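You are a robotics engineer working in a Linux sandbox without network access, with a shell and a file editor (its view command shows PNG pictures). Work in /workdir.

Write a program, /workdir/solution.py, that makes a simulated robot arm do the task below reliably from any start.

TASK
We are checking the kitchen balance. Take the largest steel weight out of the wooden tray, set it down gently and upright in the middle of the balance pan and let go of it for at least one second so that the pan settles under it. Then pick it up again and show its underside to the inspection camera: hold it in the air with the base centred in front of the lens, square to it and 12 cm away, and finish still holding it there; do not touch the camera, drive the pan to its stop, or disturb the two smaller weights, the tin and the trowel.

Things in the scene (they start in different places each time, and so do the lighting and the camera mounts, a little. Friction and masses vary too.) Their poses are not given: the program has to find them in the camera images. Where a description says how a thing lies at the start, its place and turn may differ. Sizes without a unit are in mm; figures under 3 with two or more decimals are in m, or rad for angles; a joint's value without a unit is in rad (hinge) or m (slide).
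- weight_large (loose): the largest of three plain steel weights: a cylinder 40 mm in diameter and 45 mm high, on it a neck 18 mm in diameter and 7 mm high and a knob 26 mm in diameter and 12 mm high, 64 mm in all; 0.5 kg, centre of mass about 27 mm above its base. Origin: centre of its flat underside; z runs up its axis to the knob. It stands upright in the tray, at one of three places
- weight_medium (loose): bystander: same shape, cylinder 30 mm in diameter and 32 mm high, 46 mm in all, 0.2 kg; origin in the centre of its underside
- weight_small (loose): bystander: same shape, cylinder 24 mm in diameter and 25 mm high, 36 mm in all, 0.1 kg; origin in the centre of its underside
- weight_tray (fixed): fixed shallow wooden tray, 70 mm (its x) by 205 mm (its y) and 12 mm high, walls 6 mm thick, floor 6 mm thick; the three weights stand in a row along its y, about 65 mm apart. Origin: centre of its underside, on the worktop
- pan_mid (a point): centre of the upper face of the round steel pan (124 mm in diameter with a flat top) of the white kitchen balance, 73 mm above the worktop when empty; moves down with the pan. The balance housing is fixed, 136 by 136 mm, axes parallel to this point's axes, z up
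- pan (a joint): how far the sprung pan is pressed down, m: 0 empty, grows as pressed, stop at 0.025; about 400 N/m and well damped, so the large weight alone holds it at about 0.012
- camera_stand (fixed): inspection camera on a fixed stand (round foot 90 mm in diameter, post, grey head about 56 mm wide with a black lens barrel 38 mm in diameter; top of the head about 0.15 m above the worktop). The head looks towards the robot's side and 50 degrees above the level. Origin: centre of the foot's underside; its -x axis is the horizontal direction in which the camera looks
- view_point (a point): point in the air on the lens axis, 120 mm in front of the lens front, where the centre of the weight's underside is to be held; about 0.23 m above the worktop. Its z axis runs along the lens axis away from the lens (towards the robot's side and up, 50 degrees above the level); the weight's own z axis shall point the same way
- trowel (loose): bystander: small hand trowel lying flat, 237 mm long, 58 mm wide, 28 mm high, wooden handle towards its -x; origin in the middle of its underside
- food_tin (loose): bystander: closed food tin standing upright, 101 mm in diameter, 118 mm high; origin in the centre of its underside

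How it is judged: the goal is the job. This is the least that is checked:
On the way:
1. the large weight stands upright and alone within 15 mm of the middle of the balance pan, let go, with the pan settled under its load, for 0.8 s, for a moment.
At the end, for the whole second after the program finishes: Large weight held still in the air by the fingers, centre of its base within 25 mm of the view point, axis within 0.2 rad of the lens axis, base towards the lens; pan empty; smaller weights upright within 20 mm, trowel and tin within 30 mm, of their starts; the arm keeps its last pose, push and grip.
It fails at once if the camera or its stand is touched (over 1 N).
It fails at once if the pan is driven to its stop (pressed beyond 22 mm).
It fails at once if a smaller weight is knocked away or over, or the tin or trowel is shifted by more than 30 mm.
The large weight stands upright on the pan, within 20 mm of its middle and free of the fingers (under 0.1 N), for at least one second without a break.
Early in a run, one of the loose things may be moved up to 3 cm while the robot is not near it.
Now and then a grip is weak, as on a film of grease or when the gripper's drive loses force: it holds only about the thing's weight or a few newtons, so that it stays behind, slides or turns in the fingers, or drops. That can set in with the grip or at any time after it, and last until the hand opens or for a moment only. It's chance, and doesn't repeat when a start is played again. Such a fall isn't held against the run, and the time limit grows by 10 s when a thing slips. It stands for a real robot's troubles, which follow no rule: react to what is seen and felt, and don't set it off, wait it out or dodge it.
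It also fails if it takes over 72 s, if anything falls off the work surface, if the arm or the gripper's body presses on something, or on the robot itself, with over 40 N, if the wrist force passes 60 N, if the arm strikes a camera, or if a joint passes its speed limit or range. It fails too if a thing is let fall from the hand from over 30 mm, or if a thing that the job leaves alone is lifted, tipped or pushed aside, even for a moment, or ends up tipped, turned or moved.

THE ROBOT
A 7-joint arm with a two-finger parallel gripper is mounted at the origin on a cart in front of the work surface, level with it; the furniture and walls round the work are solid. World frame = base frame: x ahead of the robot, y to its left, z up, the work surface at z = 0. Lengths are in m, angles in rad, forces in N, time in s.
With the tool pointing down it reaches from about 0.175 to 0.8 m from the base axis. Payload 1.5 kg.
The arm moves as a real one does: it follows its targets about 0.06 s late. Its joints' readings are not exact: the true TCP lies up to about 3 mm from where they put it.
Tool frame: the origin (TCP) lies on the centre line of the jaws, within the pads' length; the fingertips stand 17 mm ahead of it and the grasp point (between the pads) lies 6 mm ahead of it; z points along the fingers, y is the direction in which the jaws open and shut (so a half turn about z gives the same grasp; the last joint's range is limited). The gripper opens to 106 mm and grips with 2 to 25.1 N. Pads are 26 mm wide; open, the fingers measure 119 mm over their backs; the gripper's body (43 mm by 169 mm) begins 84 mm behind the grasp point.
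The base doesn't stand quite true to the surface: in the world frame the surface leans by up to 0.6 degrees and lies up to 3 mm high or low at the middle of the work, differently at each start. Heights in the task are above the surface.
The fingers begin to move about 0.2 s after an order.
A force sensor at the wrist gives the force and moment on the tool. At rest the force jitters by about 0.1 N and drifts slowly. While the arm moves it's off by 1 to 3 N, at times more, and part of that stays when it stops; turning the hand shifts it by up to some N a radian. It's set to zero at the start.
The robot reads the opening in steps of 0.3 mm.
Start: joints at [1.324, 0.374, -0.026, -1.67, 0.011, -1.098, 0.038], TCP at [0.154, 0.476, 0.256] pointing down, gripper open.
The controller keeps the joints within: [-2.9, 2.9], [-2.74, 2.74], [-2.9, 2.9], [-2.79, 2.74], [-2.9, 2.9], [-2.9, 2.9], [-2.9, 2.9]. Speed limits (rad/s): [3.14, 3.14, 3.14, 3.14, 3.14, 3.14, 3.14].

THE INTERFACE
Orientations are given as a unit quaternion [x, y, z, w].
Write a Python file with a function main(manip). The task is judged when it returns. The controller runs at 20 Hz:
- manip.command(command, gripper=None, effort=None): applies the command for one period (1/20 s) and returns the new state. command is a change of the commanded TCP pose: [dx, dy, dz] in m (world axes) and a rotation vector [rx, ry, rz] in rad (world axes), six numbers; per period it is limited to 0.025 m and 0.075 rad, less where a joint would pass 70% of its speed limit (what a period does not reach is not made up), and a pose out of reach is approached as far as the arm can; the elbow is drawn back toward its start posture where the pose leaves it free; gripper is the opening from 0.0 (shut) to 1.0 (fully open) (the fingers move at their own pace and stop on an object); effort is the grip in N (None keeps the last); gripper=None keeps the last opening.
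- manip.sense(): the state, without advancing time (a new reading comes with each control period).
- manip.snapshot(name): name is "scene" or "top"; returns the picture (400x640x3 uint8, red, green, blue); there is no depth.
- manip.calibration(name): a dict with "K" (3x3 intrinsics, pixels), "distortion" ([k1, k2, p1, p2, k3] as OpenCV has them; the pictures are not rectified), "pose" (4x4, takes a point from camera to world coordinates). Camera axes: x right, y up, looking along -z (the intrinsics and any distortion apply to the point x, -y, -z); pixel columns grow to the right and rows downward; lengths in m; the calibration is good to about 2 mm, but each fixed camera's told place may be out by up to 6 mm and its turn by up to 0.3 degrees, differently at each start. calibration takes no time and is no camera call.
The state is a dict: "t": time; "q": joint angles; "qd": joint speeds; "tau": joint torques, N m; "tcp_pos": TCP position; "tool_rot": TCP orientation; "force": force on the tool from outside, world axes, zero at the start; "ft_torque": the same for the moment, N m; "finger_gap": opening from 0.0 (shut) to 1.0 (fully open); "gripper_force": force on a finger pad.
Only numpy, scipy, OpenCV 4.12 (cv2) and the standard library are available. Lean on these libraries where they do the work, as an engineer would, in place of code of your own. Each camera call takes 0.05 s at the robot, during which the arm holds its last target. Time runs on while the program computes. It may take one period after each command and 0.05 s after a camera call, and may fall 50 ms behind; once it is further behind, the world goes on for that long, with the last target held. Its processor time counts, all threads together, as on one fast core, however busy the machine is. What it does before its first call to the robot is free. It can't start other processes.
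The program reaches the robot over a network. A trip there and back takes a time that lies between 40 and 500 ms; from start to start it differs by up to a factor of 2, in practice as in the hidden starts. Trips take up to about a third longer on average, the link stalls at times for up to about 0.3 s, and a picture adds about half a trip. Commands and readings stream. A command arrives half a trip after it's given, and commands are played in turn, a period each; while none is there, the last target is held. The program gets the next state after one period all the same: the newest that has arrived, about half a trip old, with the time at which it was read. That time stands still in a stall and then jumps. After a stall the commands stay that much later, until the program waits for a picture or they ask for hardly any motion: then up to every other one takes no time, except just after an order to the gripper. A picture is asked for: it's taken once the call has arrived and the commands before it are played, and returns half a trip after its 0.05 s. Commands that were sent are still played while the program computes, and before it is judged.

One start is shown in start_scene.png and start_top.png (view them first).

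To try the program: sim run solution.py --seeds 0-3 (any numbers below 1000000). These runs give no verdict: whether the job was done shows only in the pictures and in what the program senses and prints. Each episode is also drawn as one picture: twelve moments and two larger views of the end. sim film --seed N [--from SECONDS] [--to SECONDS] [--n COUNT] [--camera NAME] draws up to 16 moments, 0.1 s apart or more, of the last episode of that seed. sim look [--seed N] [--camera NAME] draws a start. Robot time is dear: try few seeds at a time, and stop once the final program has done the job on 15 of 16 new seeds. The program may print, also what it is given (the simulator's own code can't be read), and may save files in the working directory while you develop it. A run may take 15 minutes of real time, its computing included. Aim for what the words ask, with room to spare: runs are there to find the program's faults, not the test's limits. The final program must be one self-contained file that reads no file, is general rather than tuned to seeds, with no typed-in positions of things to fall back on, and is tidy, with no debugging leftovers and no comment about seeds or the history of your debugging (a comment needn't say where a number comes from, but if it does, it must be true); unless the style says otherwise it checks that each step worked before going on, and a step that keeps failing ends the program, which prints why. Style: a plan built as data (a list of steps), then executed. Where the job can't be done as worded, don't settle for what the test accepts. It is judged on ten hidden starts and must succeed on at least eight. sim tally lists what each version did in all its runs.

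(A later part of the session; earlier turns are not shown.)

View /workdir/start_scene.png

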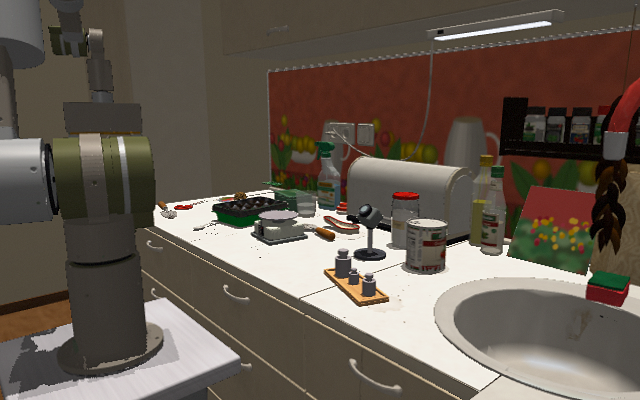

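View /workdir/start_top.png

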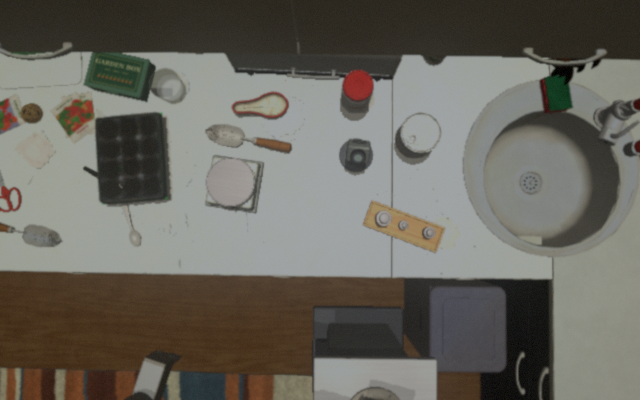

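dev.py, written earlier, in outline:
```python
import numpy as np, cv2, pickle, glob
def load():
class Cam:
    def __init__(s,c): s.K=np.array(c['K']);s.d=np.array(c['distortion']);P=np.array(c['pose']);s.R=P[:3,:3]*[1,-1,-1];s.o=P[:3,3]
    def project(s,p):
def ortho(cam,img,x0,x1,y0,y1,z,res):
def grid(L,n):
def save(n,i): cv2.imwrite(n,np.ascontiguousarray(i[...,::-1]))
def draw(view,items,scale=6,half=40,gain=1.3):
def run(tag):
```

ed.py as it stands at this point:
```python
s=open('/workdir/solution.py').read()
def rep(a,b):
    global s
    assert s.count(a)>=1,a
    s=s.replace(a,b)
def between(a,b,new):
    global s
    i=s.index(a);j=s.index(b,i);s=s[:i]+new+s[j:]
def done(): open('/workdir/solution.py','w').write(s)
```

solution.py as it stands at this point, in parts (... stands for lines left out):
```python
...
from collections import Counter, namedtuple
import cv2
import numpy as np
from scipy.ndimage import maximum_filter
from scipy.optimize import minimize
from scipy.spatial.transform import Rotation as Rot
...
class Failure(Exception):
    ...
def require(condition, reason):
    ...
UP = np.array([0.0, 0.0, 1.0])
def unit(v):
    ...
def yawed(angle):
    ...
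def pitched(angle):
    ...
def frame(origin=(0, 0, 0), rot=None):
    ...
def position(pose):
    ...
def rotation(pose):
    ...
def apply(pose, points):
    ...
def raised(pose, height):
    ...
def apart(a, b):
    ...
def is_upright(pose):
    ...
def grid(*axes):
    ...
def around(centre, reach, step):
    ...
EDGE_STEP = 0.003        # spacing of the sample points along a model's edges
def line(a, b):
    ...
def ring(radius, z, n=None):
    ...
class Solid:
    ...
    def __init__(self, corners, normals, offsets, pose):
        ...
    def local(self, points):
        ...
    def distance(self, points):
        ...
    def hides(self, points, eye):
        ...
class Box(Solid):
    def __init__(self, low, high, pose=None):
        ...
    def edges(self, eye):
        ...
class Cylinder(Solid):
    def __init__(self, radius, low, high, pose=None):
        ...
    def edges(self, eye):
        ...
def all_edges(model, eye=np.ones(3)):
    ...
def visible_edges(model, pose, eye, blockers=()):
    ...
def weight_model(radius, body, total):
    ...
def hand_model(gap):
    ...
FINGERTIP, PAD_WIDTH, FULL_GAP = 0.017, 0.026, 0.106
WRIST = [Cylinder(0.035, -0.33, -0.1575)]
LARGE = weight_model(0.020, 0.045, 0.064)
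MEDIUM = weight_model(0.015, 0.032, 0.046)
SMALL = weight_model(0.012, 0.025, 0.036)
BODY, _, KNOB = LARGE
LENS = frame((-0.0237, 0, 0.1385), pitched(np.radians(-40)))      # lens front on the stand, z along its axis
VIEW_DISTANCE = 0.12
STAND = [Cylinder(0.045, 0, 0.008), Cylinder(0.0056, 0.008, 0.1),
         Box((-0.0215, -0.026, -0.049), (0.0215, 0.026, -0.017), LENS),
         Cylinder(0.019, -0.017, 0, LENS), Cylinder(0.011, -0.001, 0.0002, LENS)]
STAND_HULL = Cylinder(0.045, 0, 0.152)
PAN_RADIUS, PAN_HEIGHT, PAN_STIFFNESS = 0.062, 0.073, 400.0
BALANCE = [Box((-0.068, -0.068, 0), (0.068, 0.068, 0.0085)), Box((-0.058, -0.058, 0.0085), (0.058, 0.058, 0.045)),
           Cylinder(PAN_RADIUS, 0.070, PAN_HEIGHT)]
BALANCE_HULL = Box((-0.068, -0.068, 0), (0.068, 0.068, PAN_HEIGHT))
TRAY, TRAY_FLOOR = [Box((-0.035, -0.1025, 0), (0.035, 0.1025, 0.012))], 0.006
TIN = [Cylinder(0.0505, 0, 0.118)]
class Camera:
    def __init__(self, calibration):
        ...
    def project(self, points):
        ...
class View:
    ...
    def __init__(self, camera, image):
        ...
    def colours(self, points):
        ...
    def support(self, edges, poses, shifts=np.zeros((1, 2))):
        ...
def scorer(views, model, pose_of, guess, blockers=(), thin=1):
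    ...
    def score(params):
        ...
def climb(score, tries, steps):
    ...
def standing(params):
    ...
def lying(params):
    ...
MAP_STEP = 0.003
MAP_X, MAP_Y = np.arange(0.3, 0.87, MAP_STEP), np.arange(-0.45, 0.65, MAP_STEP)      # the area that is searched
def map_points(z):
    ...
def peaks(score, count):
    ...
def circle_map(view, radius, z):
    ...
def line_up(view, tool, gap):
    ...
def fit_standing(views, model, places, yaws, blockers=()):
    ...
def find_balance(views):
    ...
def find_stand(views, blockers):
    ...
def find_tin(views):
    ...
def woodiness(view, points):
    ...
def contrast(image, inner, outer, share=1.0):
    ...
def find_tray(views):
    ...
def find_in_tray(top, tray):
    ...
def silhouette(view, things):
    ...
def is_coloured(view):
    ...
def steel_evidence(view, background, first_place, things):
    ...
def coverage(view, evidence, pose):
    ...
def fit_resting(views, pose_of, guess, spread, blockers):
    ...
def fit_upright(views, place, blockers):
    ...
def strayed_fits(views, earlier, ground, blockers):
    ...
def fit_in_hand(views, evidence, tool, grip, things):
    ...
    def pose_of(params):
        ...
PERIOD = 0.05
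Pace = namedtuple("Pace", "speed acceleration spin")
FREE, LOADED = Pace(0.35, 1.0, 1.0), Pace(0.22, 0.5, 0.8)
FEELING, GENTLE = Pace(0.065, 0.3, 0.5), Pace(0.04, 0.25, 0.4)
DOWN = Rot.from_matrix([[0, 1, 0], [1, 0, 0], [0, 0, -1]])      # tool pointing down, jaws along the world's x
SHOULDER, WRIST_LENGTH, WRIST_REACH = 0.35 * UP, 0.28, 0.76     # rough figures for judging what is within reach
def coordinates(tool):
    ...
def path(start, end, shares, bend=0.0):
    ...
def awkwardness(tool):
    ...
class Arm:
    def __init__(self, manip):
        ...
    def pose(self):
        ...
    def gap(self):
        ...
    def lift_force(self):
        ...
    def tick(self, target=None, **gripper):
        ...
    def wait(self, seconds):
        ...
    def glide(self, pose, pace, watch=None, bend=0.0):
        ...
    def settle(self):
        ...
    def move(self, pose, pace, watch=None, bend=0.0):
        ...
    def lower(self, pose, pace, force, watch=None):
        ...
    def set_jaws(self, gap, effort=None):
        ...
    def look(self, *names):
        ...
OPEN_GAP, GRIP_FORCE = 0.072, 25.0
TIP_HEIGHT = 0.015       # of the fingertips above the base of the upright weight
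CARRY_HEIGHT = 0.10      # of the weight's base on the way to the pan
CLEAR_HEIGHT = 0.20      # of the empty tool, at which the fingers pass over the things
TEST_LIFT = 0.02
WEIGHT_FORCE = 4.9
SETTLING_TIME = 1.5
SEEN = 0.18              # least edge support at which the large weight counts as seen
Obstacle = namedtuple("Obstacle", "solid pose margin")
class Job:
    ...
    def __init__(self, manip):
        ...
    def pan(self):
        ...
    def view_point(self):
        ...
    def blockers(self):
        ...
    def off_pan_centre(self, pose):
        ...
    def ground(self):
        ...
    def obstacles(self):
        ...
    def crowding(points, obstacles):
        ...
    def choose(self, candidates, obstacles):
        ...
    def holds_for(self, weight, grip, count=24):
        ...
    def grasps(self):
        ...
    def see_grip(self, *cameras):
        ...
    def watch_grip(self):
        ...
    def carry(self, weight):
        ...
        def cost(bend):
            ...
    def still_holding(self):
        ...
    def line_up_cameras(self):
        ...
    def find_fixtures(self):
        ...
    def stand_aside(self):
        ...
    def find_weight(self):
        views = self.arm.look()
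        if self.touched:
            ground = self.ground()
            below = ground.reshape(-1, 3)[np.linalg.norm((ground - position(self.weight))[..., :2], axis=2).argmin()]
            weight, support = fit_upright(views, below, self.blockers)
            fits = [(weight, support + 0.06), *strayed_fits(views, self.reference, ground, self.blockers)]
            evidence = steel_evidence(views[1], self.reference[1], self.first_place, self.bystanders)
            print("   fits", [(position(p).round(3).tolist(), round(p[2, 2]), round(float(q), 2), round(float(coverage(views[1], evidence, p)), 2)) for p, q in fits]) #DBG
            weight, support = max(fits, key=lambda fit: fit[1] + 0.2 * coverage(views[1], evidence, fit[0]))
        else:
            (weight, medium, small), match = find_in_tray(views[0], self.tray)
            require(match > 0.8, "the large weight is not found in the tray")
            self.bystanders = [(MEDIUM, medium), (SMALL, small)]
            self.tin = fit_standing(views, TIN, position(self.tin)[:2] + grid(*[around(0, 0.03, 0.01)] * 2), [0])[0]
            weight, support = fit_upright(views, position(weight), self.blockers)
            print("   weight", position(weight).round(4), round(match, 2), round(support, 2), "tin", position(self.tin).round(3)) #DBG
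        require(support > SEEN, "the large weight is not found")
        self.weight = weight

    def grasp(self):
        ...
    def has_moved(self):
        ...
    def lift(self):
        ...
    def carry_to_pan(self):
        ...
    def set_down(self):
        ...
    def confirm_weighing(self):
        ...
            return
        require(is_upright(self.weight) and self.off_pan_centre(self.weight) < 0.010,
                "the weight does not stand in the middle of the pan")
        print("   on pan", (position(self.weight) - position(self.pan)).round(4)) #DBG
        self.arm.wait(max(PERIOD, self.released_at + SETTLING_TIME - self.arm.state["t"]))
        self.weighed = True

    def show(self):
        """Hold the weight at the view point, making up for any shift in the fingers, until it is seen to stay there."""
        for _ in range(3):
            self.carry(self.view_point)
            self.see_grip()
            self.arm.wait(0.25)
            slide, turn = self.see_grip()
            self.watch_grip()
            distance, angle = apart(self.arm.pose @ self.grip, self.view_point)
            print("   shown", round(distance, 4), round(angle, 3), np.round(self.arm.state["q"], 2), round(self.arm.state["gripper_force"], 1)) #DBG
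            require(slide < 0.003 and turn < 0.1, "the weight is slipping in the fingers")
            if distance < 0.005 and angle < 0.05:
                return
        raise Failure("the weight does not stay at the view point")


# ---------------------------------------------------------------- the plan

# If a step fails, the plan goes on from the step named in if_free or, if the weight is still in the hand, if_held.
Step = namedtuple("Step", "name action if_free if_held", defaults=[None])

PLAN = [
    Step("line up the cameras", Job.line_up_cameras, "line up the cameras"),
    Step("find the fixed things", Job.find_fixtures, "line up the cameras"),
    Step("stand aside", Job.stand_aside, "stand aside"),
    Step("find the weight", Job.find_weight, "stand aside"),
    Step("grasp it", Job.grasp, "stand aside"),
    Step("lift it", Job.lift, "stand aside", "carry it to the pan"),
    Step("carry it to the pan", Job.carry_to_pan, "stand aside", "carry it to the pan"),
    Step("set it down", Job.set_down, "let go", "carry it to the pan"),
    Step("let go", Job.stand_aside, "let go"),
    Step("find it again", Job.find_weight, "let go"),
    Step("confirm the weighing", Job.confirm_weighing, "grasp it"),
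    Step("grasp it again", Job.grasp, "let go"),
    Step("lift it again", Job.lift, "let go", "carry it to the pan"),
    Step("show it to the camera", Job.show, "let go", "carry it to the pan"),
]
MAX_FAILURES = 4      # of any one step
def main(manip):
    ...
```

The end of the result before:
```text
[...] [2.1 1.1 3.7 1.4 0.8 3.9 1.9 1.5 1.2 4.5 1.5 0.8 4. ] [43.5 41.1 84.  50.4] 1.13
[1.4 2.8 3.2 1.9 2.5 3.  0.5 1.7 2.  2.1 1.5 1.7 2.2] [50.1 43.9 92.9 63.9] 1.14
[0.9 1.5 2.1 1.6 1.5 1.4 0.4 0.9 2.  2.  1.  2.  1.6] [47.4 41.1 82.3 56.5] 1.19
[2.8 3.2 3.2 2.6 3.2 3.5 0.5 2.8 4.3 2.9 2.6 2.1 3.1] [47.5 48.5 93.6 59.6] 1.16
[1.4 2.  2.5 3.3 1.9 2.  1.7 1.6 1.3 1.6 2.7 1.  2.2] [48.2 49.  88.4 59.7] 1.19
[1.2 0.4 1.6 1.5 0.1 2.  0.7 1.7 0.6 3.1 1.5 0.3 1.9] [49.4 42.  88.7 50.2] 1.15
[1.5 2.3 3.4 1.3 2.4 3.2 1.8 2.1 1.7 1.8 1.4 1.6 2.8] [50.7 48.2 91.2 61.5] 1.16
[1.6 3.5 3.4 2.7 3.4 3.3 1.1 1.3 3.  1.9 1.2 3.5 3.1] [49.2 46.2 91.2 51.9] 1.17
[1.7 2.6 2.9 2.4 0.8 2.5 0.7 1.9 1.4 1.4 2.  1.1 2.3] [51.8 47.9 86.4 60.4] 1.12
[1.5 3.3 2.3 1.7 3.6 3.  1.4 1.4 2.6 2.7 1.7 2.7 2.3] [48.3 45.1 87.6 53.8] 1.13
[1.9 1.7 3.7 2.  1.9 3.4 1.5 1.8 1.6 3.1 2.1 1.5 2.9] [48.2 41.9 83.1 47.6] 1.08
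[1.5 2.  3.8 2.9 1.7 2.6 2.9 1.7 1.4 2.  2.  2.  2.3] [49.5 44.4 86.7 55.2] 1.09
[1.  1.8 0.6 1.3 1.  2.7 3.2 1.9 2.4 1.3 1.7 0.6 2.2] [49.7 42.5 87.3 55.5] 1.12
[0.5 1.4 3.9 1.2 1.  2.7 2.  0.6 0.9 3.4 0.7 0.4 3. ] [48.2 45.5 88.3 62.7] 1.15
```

```bash
cd /workdir; cat > t10.py <<'E'
import dev,time,pickle,glob,sys
from solution import *
np.set_printoptions(precision=3,suppress=True,linewidth=200)
class A: pass
for f in (['data/r_%s.pkl'%a for a in sys.argv[1:]] or glob.glob('data/r_*')):
    d,V=dev.run(f[7:-4]);print(f)
    j=Job.__new__(Job);j.arm=A();j.reference=[V[0][0],V[1][0]];j.load=4.9;j.touched=False
    j.find_fixtures();j.arm.look=lambda *a:[V[4][0],V[5][0]];j.find_weight();j.touched=True
    for k in range(6,len(V)):
        v,T,g=V[k];n=d['shots'][k][0]
        if n=='top' and g>.06:
            j.arm.look=lambda *a:[V[k][0],V[k+1][0]];j.weight=frame((T[0,3]+.2 if T[0,3]>.275 else j.pan[0,3],T[1,3],0));t=time.process_time()
            try: j.find_weight()
            except Failure as e: print(e)
            print(k,'->',position(j.weight),round(time.process_time()-t,2))
        if n=='scene' and abs(g-.04)<.003:
            j.arm.look=lambda *a:[v];j.arm.pose=T;j.arm.gap=g;j.taken=j.grip=frame((0,0,.032),DOWN);t=time.process_time();j.see_grip()
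            R=fit_in_hand.trials;m=R[:,0].max();print('      ',k,position(T),'margin turn',round(m-R[R[:,2]!=0,0].max(),2),'slide',round(m-R[R[:,1]>.007,0].max(),2),round(time.process_time()-t,2))
E
python3 t10.py
```

```text
data/r_89493.pkl
   fixtures [ 0.458  0.25  -0.002] [ 0.628  0.078 -0.002] [ 0.513 -0.104 -0.003] [ 0.722 -0.145  0.002] 0.48
   weight [ 0.473 -0.052  0.005] 0.96 0.25 tin [ 0.722 -0.145  0.002]
   grip [0. 0.] 0.032
       7 [ 0.473 -0.053  0.059] margin turn 0.18 slide 0.27 0.22
   grip [0.002 0.   ] 0.03
       8 [0.458 0.25  0.13 ] margin turn 0.07 slide 0.16 0.24
   fits [([0.458, 0.249, 0.06], 1, 0.29, 0.33), ([0.468, 0.272, 0.057], 1, 0.19, 0.34), ([0.378, 0.602, -0.003], 1, 0.21, -0.15), ([0.469, 0.276, 0.056], 1, 0.24, 0.27), ([0.425, 0.577, 0.018], 0, 0.18, 0.23), ([0.466, 0.268, 0.078], 0, 0.18, -0.07), ([0.407, 0.585, 0.018], 0, 0.18, 0.08), ([0.435, 0.522, 0.016], 0, 0.14, 0.14), ([0.464, 0.537, 0.016], 0, 0.16, -0.09)]
9 -> [0.458 0.249 0.06 ] 0.6
   fits [([0.458, 0.281, 0.059], 1, 0.13, -0.52), ([0.486, 0.262, 0.057], 1, 0.19, 0.33), ([0.476, 0.243, 0.061], 1, 0.19, 0.32), ([0.381, 0.627, -0.001], 1, 0.17, -0.16), ([0.474, 0.264, 0.08], 0, 0.19, 0.01), ([0.469, 0.286, 0.077], 0, 0.16, 0.18), ([0.493, -0.037, 0.024], 0, 0.13, -0.4), ([0.465, 0.544, 0.017], 0, 0.15, -0.09), ([0.483, 0.257, 0.079], 0, 0.18, 0.33)]
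11 -> [0.486 0.262 0.057] 0.6
   fits [([0.49, 0.27, 0.058], 1, 0.11, -0.22), ([0.505, 0.255, 0.057], 1, 0.17, 0.32), ([0.394, 0.621, -0.002], 1, 0.18, -0.12), ([0.353, 0.533, -0.002], 1, 0.15, 0.11), ([0.482, 0.27, 0.078], 0, 0.21, 0.1), ([0.403, 0.631, 0.016], 0, 0.17, -0.11), ([0.494, -0.037, 0.024], 0, 0.12, -0.4), ([0.473, 0.54, 0.018], 0, 0.17, -0.02), ([0.451, 0.544, 0.018], 0, 0.14, 0.08)]
the large weight is not found
13 -> [0.49  0.269 0.   ] 0.57
   fits [([0.483, 0.27, 0.059], 1, 0.12, -0.23), ([0.391, 0.619, -0.003], 1, 0.17, -0.02), ([0.394, 0.625, -0.004], 1, 0.18, -0.03), ([0.498, 0.259, 0.057], 1, 0.17, 0.31), ([0.476, 0.283, 0.078], 0, 0.17, 0.09), ([0.469, 0.539, 0.017], 0, 0.17, 0.03), ([0.404, 0.623, 0.017], 0, 0.15, 0.04), ([0.482, 0.273, 0.077], 0, 0.2, 0.14), ([0.481, 0.525, 0.017], 0, 0.17, -0.05)]
15 -> [0.482 0.273 0.077] 0.64
   fits [([0.481, 0.27, 0.059], 1, 0.11, -0.28), ([0.39, 0.618, -0.003], 1, 0.17, -0.03), ([0.394, 0.625, -0.003], 1, 0.18, -0.06), ([0.498, 0.248, 0.058], 1, 0.14, 0.3), ([0.476, 0.283, 0.078], 0, 0.17, 0.09), ([0.493, -0.038, 0.024], 0, 0.12, -0.42), ([0.469, 0.539, 0.018], 0, 0.17, 0.01), ([0.482, 0.274, 0.077], 0, 0.2, 0.13), ([0.482, 0.524, 0.017], 0, 0.17, -0.05)]
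17 -> [0.482 0.274 0.077] 0.64
   fits [([0.482, 0.271, 0.059], 1, 0.11, -0.27), ([0.391, 0.619, -0.003], 1, 0.17, -0.02), ([0.394, 0.625, -0.004], 1, 0.18, -0.04), ([0.388, 0.514, -0.003], 1, 0.14, 0.39), ([0.476, 0.283, 0.078], 0, 0.17, 0.1), ([0.401, 0.623, 0.017], 0, 0.16, -0.04), ([0.469, 0.539, 0.018], 0, 0.17, 0.02), ([0.482, 0.274, 0.077], 0, 0.2, 0.12), ([0.481, 0.525, 0.017], 0, 0.17, -0.08)]
19 -> [0.482 0.274 0.077] 0.55
   fits [([0.481, 0.271, 0.059], 1, 0.11, -0.29), ([0.391, 0.619, -0.003], 1, 0.17, -0.05), ([0.394, 0.625, -0.004], 1, 0.18, -0.07), ([0.388, 0.514, -0.003], 1, 0.14, 0.39), ([0.476, 0.283, 0.078], 0, 0.17, 0.09), ([0.401, 0.633, 0.016], 0, 0.18, -0.07), ([0.469, 0.539, 0.017], 0, 0.17, 0.02), ([0.482, 0.274, 0.077], 0, 0.21, 0.13), ([0.482, 0.525, 0.017], 0, 0.17, -0.06)]
21 -> [0.482 0.274 0.077] 0.6
data/r_97358.pkl
   fixtures [ 0.542  0.337 -0.001] [ 0.652  0.144 -0.003] [ 0.557 -0.003 -0.004] [ 0.748 -0.122 -0.005] 0.58
   weight [ 0.597 -0.058  0.003] 0.97 0.34 tin [ 0.748 -0.122 -0.005]
   grip [0. 0.] 0.032
       7 [ 0.598 -0.057  0.057] margin turn 0.2 slide 0.24 0.26
   grip [0.002 0.   ] 0.03
       8 [0.542 0.336 0.131] margin turn 0.03 slide 0.09 0.25
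   fits [([0.541, 0.336, 0.059], 1, 0.44, 0.44), ([0.54, 0.334, 0.06], 1, 0.38, 0.45), ([0.545, 0.342, 0.058], 1, 0.33, 0.44), ([0.539, 0.332, 0.06], 1, 0.36, 0.45), ([0.364, 0.37, 0.018], 0, 0.22, -0.14), ([0.544, 0.321, 0.08], 0, 0.2, 0.2), ([0.361, 0.417, 0.018], 0, 0.21, -0.16), ([0.567, 0.351, 0.08], 0, 0.15, 0.35), ([0.356, 0.389, 0.019], 0, 0.16, -0.25)]
9 -> [0.541 0.336 0.059] 0.63
   grip [0. 0.] 0.032
       11 [0.54  0.333 0.125] margin turn 0.07 slide 0.11 0.24
   grip [0.006 0.   ] 0.026
       12 [0.531 0.151 0.252] margin turn 0.1 slide 0.19 0.22
   grip [0.006 0.   ] 0.026
       13 [0.531 0.151 0.252] margin turn 0.1 slide 0.19 0.22
data/r_35856.pkl
   fixtures [ 0.553 -0.054  0.004] [ 0.644  0.179 -0.004] [ 0.556  0.282 -0.001] [ 0.707 -0.114 -0.001] 0.59
   weight [0.51  0.246 0.005] 0.95 0.36 tin [ 0.707 -0.114 -0.001]
   grip [0.002 0.   ] 0.03
       7 [0.511 0.249 0.056] margin turn 0.13 slide 0.26 0.21
   grip [0.002 0.   ] 0.03
       8 [ 0.553 -0.055  0.134] margin turn 0.18 slide 0.4 0.22
   fits [([0.553, -0.053, 0.064], 1, 0.37, 0.34), ([0.555, -0.052, 0.064], 1, 0.31, 0.34), ([0.549, -0.057, 0.065], 1, 0.3, 0.35), ([0.52, 0.227, 0.007], 1, 0.15, -0.38), ([0.54, -0.067, 0.086], 0, 0.19, 0.4), ([0.573, -0.034, 0.085], 0, 0.19, 0.4), ([0.542, -0.016, 0.086], 0, 0.19, -0.7), ([0.552, -0.006, 0.087], 0, 0.22, -0.66), ([0.522, 0.202, 0.026], 0, 0.21, -0.69)]
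9 -> [ 0.553 -0.053  0.064] 0.62
   grip [0.002 0.   ] 0.034
       11 [ 0.555 -0.051  0.128] margin turn 0.2 slide 0.21 0.24
   grip [0.002 0.   ] 0.034
       12 [0.521 0.184 0.253] margin turn 0.07 slide 0.3 0.25
   grip [0.002 0.   ] 0.034
       13 [0.521 0.184 0.253] margin turn 0.12 slide 0.31 0.26
data/r_79556.pkl
   fixtures [ 0.564  0.331 -0.003] [ 0.686  0.111 -0.002] [ 0.543 -0.002 -0.004] [ 0.733 -0.151 -0.003] 0.63
   weight [0.564 0.057 0.002] 0.99 0.37 tin [ 0.733 -0.151 -0.003]
   grip [0.002 0.   ] 0.03
       7 [0.565 0.06  0.052] margin turn 0.06 slide 0.21 0.23
   fits [([0.565, 0.058, 0.003], 1, 0.42, 0.27), ([0.396, 0.13, -0.003], 1, 0.13, -0.75), ([0.455, 0.054, -0.005], 1, 0.15, -0.67), ([0.418, 0.05, -0.003], 1, 0.14, -0.54), ([0.429, 0.036, 0.015], 0, 0.22, -0.07), ([0.414, 0.017, 0.02], 0, 0.2, -0.45), ([0.311, 0.042, 0.016], 0, 0.18, -0.0), ([0.323, 0.005, 0.015], 0, 0.18, -0.27), ([0.311, 0.037, 0.019], 0, 0.16, 0.0)]
8 -> [0.565 0.058 0.003] 0.63
   grip [0.002 0.   ] 0.03
       10 [0.564 0.058 0.053] margin turn 0.04 slide 0.18 0.23
   grip [0.01 0.  ] 0.042
       11 [0.565 0.331 0.128] margin turn 0.04 slide 0.0 0.23
   grip [0.004 0.   ] 0.036
       12 [0.564 0.332 0.139] margin turn 0.12 slide 0.13 0.24
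   fits [([0.563, 0.328, 0.058], 1, 0.49, 0.47), ([0.562, 0.327, 0.058], 1, 0.42, 0.46), ([0.565, 0.332, 0.057], 1, 0.38, 0.46), ([0.559, 0.324, 0.059], 1, 0.37, 0.47), ([0.569, 0.27, 0.079], 0, 0.23, 0.14), ([0.571, 0.314, 0.077], 0, 0.23, 0.16), ([0.73, 0.614, 0.017], 0, 0.16, 0.31), ([0.406, 0.296, 0.018], 0, 0.12, -0.1), ([0.579, 0.271, 0.078], 0, 0.19, 0.1)]
13 -> [0.563 0.328 0.058] 0.59
   grip [0.002 0.   ] 0.03
       15 [0.561 0.325 0.123] margin turn 0.07 slide 0.07 0.21
   grip [0. 0.] 0.032
       16 [0.566 0.103 0.252] margin turn 0.08 slide 0.15 0.22
   grip [0. 0.] 0.032
       17 [0.566 0.103 0.252] margin turn 0.1 slide 0.18 0.22
```

```bash
cd /workdir; python3 - <<'E'
from ed import *
between("    def show(self):","# ---------------------------------------------------------------- the plan",'''    def show(self):
        """Hold the weight at the view point, making up for any shift in the fingers, until it is seen to stay there."""
        for _ in range(4):
            self.carry(self.view_point)
            self.see_grip("top")
            slide, turn = self.see_grip("top")
            self.watch_grip()
            distance, angle = apart(self.arm.pose @ self.grip, self.view_point)
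            print("   shown", round(distance, 4), round(angle, 3), np.round(self.arm.state["q"], 2), round(self.arm.state["gripper_force"], 1)) #DBG
            if slide < 0.003 and turn < 0.1 and distance < 0.006 and angle < 0.05:
                return
        raise Failure("the weight does not stay still at the view point")


''')
rep('''            print("   fits", [(position(p).round(3).tolist(), round(p[2, 2]), round(float(q), 2), round(float(coverage(views[1], evidence, p)), 2)) for p, q in fits]) #DBG''','''            print("   fits", sorted([(round(float(q), 2), round(float(coverage(views[1], evidence, p)), 2), position(p).round(3).tolist(), p[:3, 2].round(1).tolist()) for p, q in fits], key=lambda f: -f[0] - .2 * f[1])[:3]) #DBG''')
done()
E
cat > fault.txt <<'E'


_now={'step':None,'n':0}
def _mk(st):
    def act(job):
        _now['step']=st.name;_now['n']=0;return st.action(job)
    return st._replace(action=act)
PLAN=[_mk(st) for st in PLAN]
_cmd=_Log.command
_f={'state':0,'left':0}
def _command(s,c,**k):
    step,delay,dur,eff,mask=FAULT
    _now['n']+=1
    if _f['state']==0 and _now['step']==step and _now['n']>=delay*20:
        _f['state']=1;_f['left']=round(dur*20);print('   ## fault on',s.m.sense()['t'])
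    if _f['state']==1:
        _f['left']-=1
        if _f['left']<0 or (k.get('gripper') or 0)>.5:
            _f['state']=2
            if k.get('gripper') is None: k['gripper']=0.0
            k['effort']=25.0
        elif eff==0: k['gripper']=.45
        else: k['effort']=eff
    st=_cmd(s,c,**k)
    if mask and _f['state']==1: st=dict(st,gripper_force=25.0)
    return st
_Log.command=_command
E
cat > gof.sh <<'E'
(cat solution.py wrap.txt fault.txt; echo "FAULT=$2") > logged_$1.py; sim run logged_$1.py --seeds $1 | grep -v "shift\|bend\|line up\|fixed things"; rm logged_$1.py
E
bash gof.sh 23 "('lift it',0,99,2.0,True)"; bash gof.sh 24 "('carry it to the pan',2.0,99,2.0,True)"; bash gof.sh 25 "('show it to the camera',0.9,99,2.0,True)"
```

```text
seed 23: ran (48.26 s, 3.59 s of it while the program computed)
  peaks (forces smoothed over 0.04 s; joint_speed as a share of its limit): {'wrist_N': 5.8, 'joint_speed': 0.33}
  printed:
    log 94026
       fixtures [0.6061 0.029  0.0042] [ 6.860e-01  2.431e-01 -1.000e-04] [ 0.5848  0.3133 -0.    ] [ 0.7483 -0.0815  0.0021] 0.47
    4.9 stand aside
    7.5 find the weight
       weight [0.5855 0.3149 0.0067] 0.96 0.31 tin [ 0.748 -0.082  0.002]
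    8.0 grasp it
       below 0.21 0.21
       gap 0.0396 25.0 [ 0.59  0.31  0.04  0.    0.    0.   -1.45]
    13.1 lift it
       ## fault on 13.1083
       grip [0.022 0.   ] 0.054
       load 3.45 25.0
    14.3 s: 'lift it' failed: the weight did not come up firmly with the fingers
    14.5 stand aside
    17.6 find the weight
       fits [(0.35, 0.31, [0.587, 0.316, 0.006], [0.0, 0.0, 1.0]), (0.12, 0.32, [0.316, 0.45, 0.022], [1.0, 0.1, 0.0]), (0.17, -0.04, [0.371, 0.391, 0.024], [-0.4, 0.9, 0.0])]
    17.9 grasp it
       gap 0.0396 25.0 [ 0.59  0.32  0.04  0.    0.    0.   -1.45]
    23.3 lift it
       grip [0. 0.] 0.032
       load 5.03 25.0
    24.6 carry it to the pan
       grip [0. 0.] 0.032
    29.1 set it down
       down -0.0012 4.98
       down 0.0089 2.14
       down 0.0143 -0.15
    32.4 let go
    35.2 find it again
       fits [(0.32, 0.41, [0.607, 0.027, 0.064], [0.0, 0.0, 1.0]), (0.16, 0.08, [0.644, 0.143, 0.023], [-0.0, -1.0, 0.0]), (0.19, -0.26, [0.581, 0.304, 0.006], [0.0, 0.0, 1.0])]
    35.5 confirm the weighing
       on pan [ 0.0011 -0.0021 -0.0133]
    36.1 grasp it again
       gap 0.0396 25.0 [ 0.61  0.03  0.1   0.    0.    0.   -1.15]
    40.6 lift it again
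       grip [0. 0.] 0.032
       load 5.01 25.0
    42.2 show it to the camera
       grip [0. 0.] 0.032
       grip [0. 0.] 0.032
       shown 0.0001 0.0 [ 1.1   0.68 -0.53 -1.64 -0.52 -0.62 -0.08] 25.0
    46.6 s: the weight has been weighed and is held in front of the lens.
seed 23 drawn, picture: /workdir/pics/film_28_23.png
1 run
seed 24: ran (55.61 s, 1.98 s of it while the program computed)
  peaks (forces smoothed over 0.04 s; joint_speed as a share of its limit): {'wrist_N': 19.88, 'joint_speed': 0.71}
  printed:
    log 6922
       fixtures [0.5194 0.2331 0.0033] [ 0.6314  0.0243 -0.0007] [ 0.4464 -0.114  -0.0035] [ 0.7742 -0.1166 -0.0012] 0.6
    5.1 stand aside
    8.7 find the weight
       weight [ 0.4261 -0.1772  0.0033] 0.96 0.39 tin [ 0.774 -0.117 -0.001]
    9.1 grasp it
       below 0.37 0.37
       gap 0.0396 25.0 [ 0.43 -0.18  0.04  0.    0.    0.   -1.7 ]
    14.2 lift it
       grip [0.002 0.   ] 0.03
       load 5.13 25.0
    15.4 carry it to the pan
       ## fault on 17.575
    17.8 s: 'carry it to the pan' failed: the weight slipped in the fingers
       stock 0.0003 0.16 25.0
    18.5 stand aside
    21.4 find the weight
       fits [(0.2, -0.29, [0.775, 0.61, 0.019], [-0.9, -0.4, 0.0]), (0.18, -0.3, [0.561, 0.558, 0.02], [0.9, 0.4, 0.0]), (0.22, -0.81, [0.417, -0.151, 0.022], [-0.2, -1.0, 0.0])]
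    21.9 grasp it
    29.1 s: 'grasp it' failed: the fingers met something on the way down
    29.2 stand aside
    37.7 s: 'stand aside' failed: the tool stays 0.006 m, 0.00 rad off its target
    37.9 stand aside
    43.2 s: 'stand aside' failed: the tool stays 0.006 m, 0.01 rad off its target
    43.4 stand aside
    48.5 s: 'stand aside' failed: the tool stays 0.006 m, 0.01 rad off its target
    48.6 stand aside
    54.2 s: 'stand aside' failed: the tool stays 0.006 m, 0.01 rad off its target
    Giving up: 'stand aside' has failed 4 times.
seed 24 drawn, picture: /workdir/pics/film_29_24.png
1 run
seed 25: ran (54.28 s, 3.95 s of it while the program computed)
  peaks (forces smoothed over 0.04 s; joint_speed as a share of its limit): {'wrist_N': 5.83, 'joint_speed': 0.41}
  printed:
    log 44262
       fixtures [0.4644 0.0138 0.0011] [ 0.6461  0.1501 -0.0026] [ 0.51    0.3348 -0.0013] [ 0.7068 -0.0574 -0.0041] 0.51
    4.9 stand aside
    7.7 find the weight
       weight [0.5167 0.3348 0.0051] 0.98 0.34 tin [ 0.707 -0.057 -0.004]
    8.0 grasp it
       below 0.26 0.27
       gap 0.0396 25.0 [ 0.52  0.33  0.04  0.    0.    0.   -1.35]
    13.3 lift it
       grip [0.002 0.   ] 0.03
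       load 5.03 25.0
    14.7 carry it to the pan
       grip [0.002 0.   ] 0.03
    19.1 set it down
       down -0.002 5.29
       down 0.0086 1.13
       down 0.0115 -0.23
    22.4 let go
    25.2 find it again
       fits [(0.32, 0.43, [0.465, 0.012, 0.062], [0.0, 0.0, 1.0]), (0.25, 0.44, [0.463, 0.012, 0.061], [0.0, 0.0, 1.0]), (0.15, 0.24, [0.459, -0.0, 0.083], [-1.0, -0.2, 0.0])]
    25.6 confirm the weighing
       on pan [ 0.0002 -0.0014 -0.0126]
    26.2 grasp it again
       gap 0.0396 25.0 [ 0.46  0.01  0.09  0.    0.    0.   -1.64]
    30.8 lift it again
       grip [0.002 0.   ] 0.034
       load 5.52 25.0
    32.1 show it to the camera
       ## fault on 33.2417
    33.4 s: 'show it to the camera' failed: the weight slipped in the fingers
       stock 0.0003 0.32 25.0
    34.1 let go
    36.4 find it again
       fits [(0.3, 0.43, [0.403, 0.188, 0.02], [1.0, -0.1, 0.0]), (0.26, 0.36, [0.414, 0.161, 0.018], [0.2, 1.0, 0.0]), (0.25, 0.37, [0.413, 0.161, 0.018], [0.3, 1.0, 0.0])]
    36.8 confirm the weighing
    36.8 grasp it again
       gap 0.0396 25.0 [0.43 0.19 0.03 0.05 0.55 0.   0.49]
    44.6 lift it again
       grip [0. 0.] 0.0191
       load 5.19 25.0
    45.8 show it to the camera
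       grip [0.004 0.   ] 0.0151
       grip [0.004 0.   ] 0.0151
       shown 0.0041 0.0 [ 0.92  1.22 -0.51 -2.36  0.64  1.75  0.61] 25.0
    52.6 s: the weight has been weighed and is held in front of the lens.
seed 25 drawn, picture: /workdir/pics/film_30_25.png
1 run
```

```bash
cd /workdir; sim film --seed 24 --from 17.2 --to 22 --n 16 --camera top
```

View /workdir/pics/film_29_24.png

View /workdir/pics/film_30_25.png

```text
picture: /workdir/pics/part_0_24.png
```

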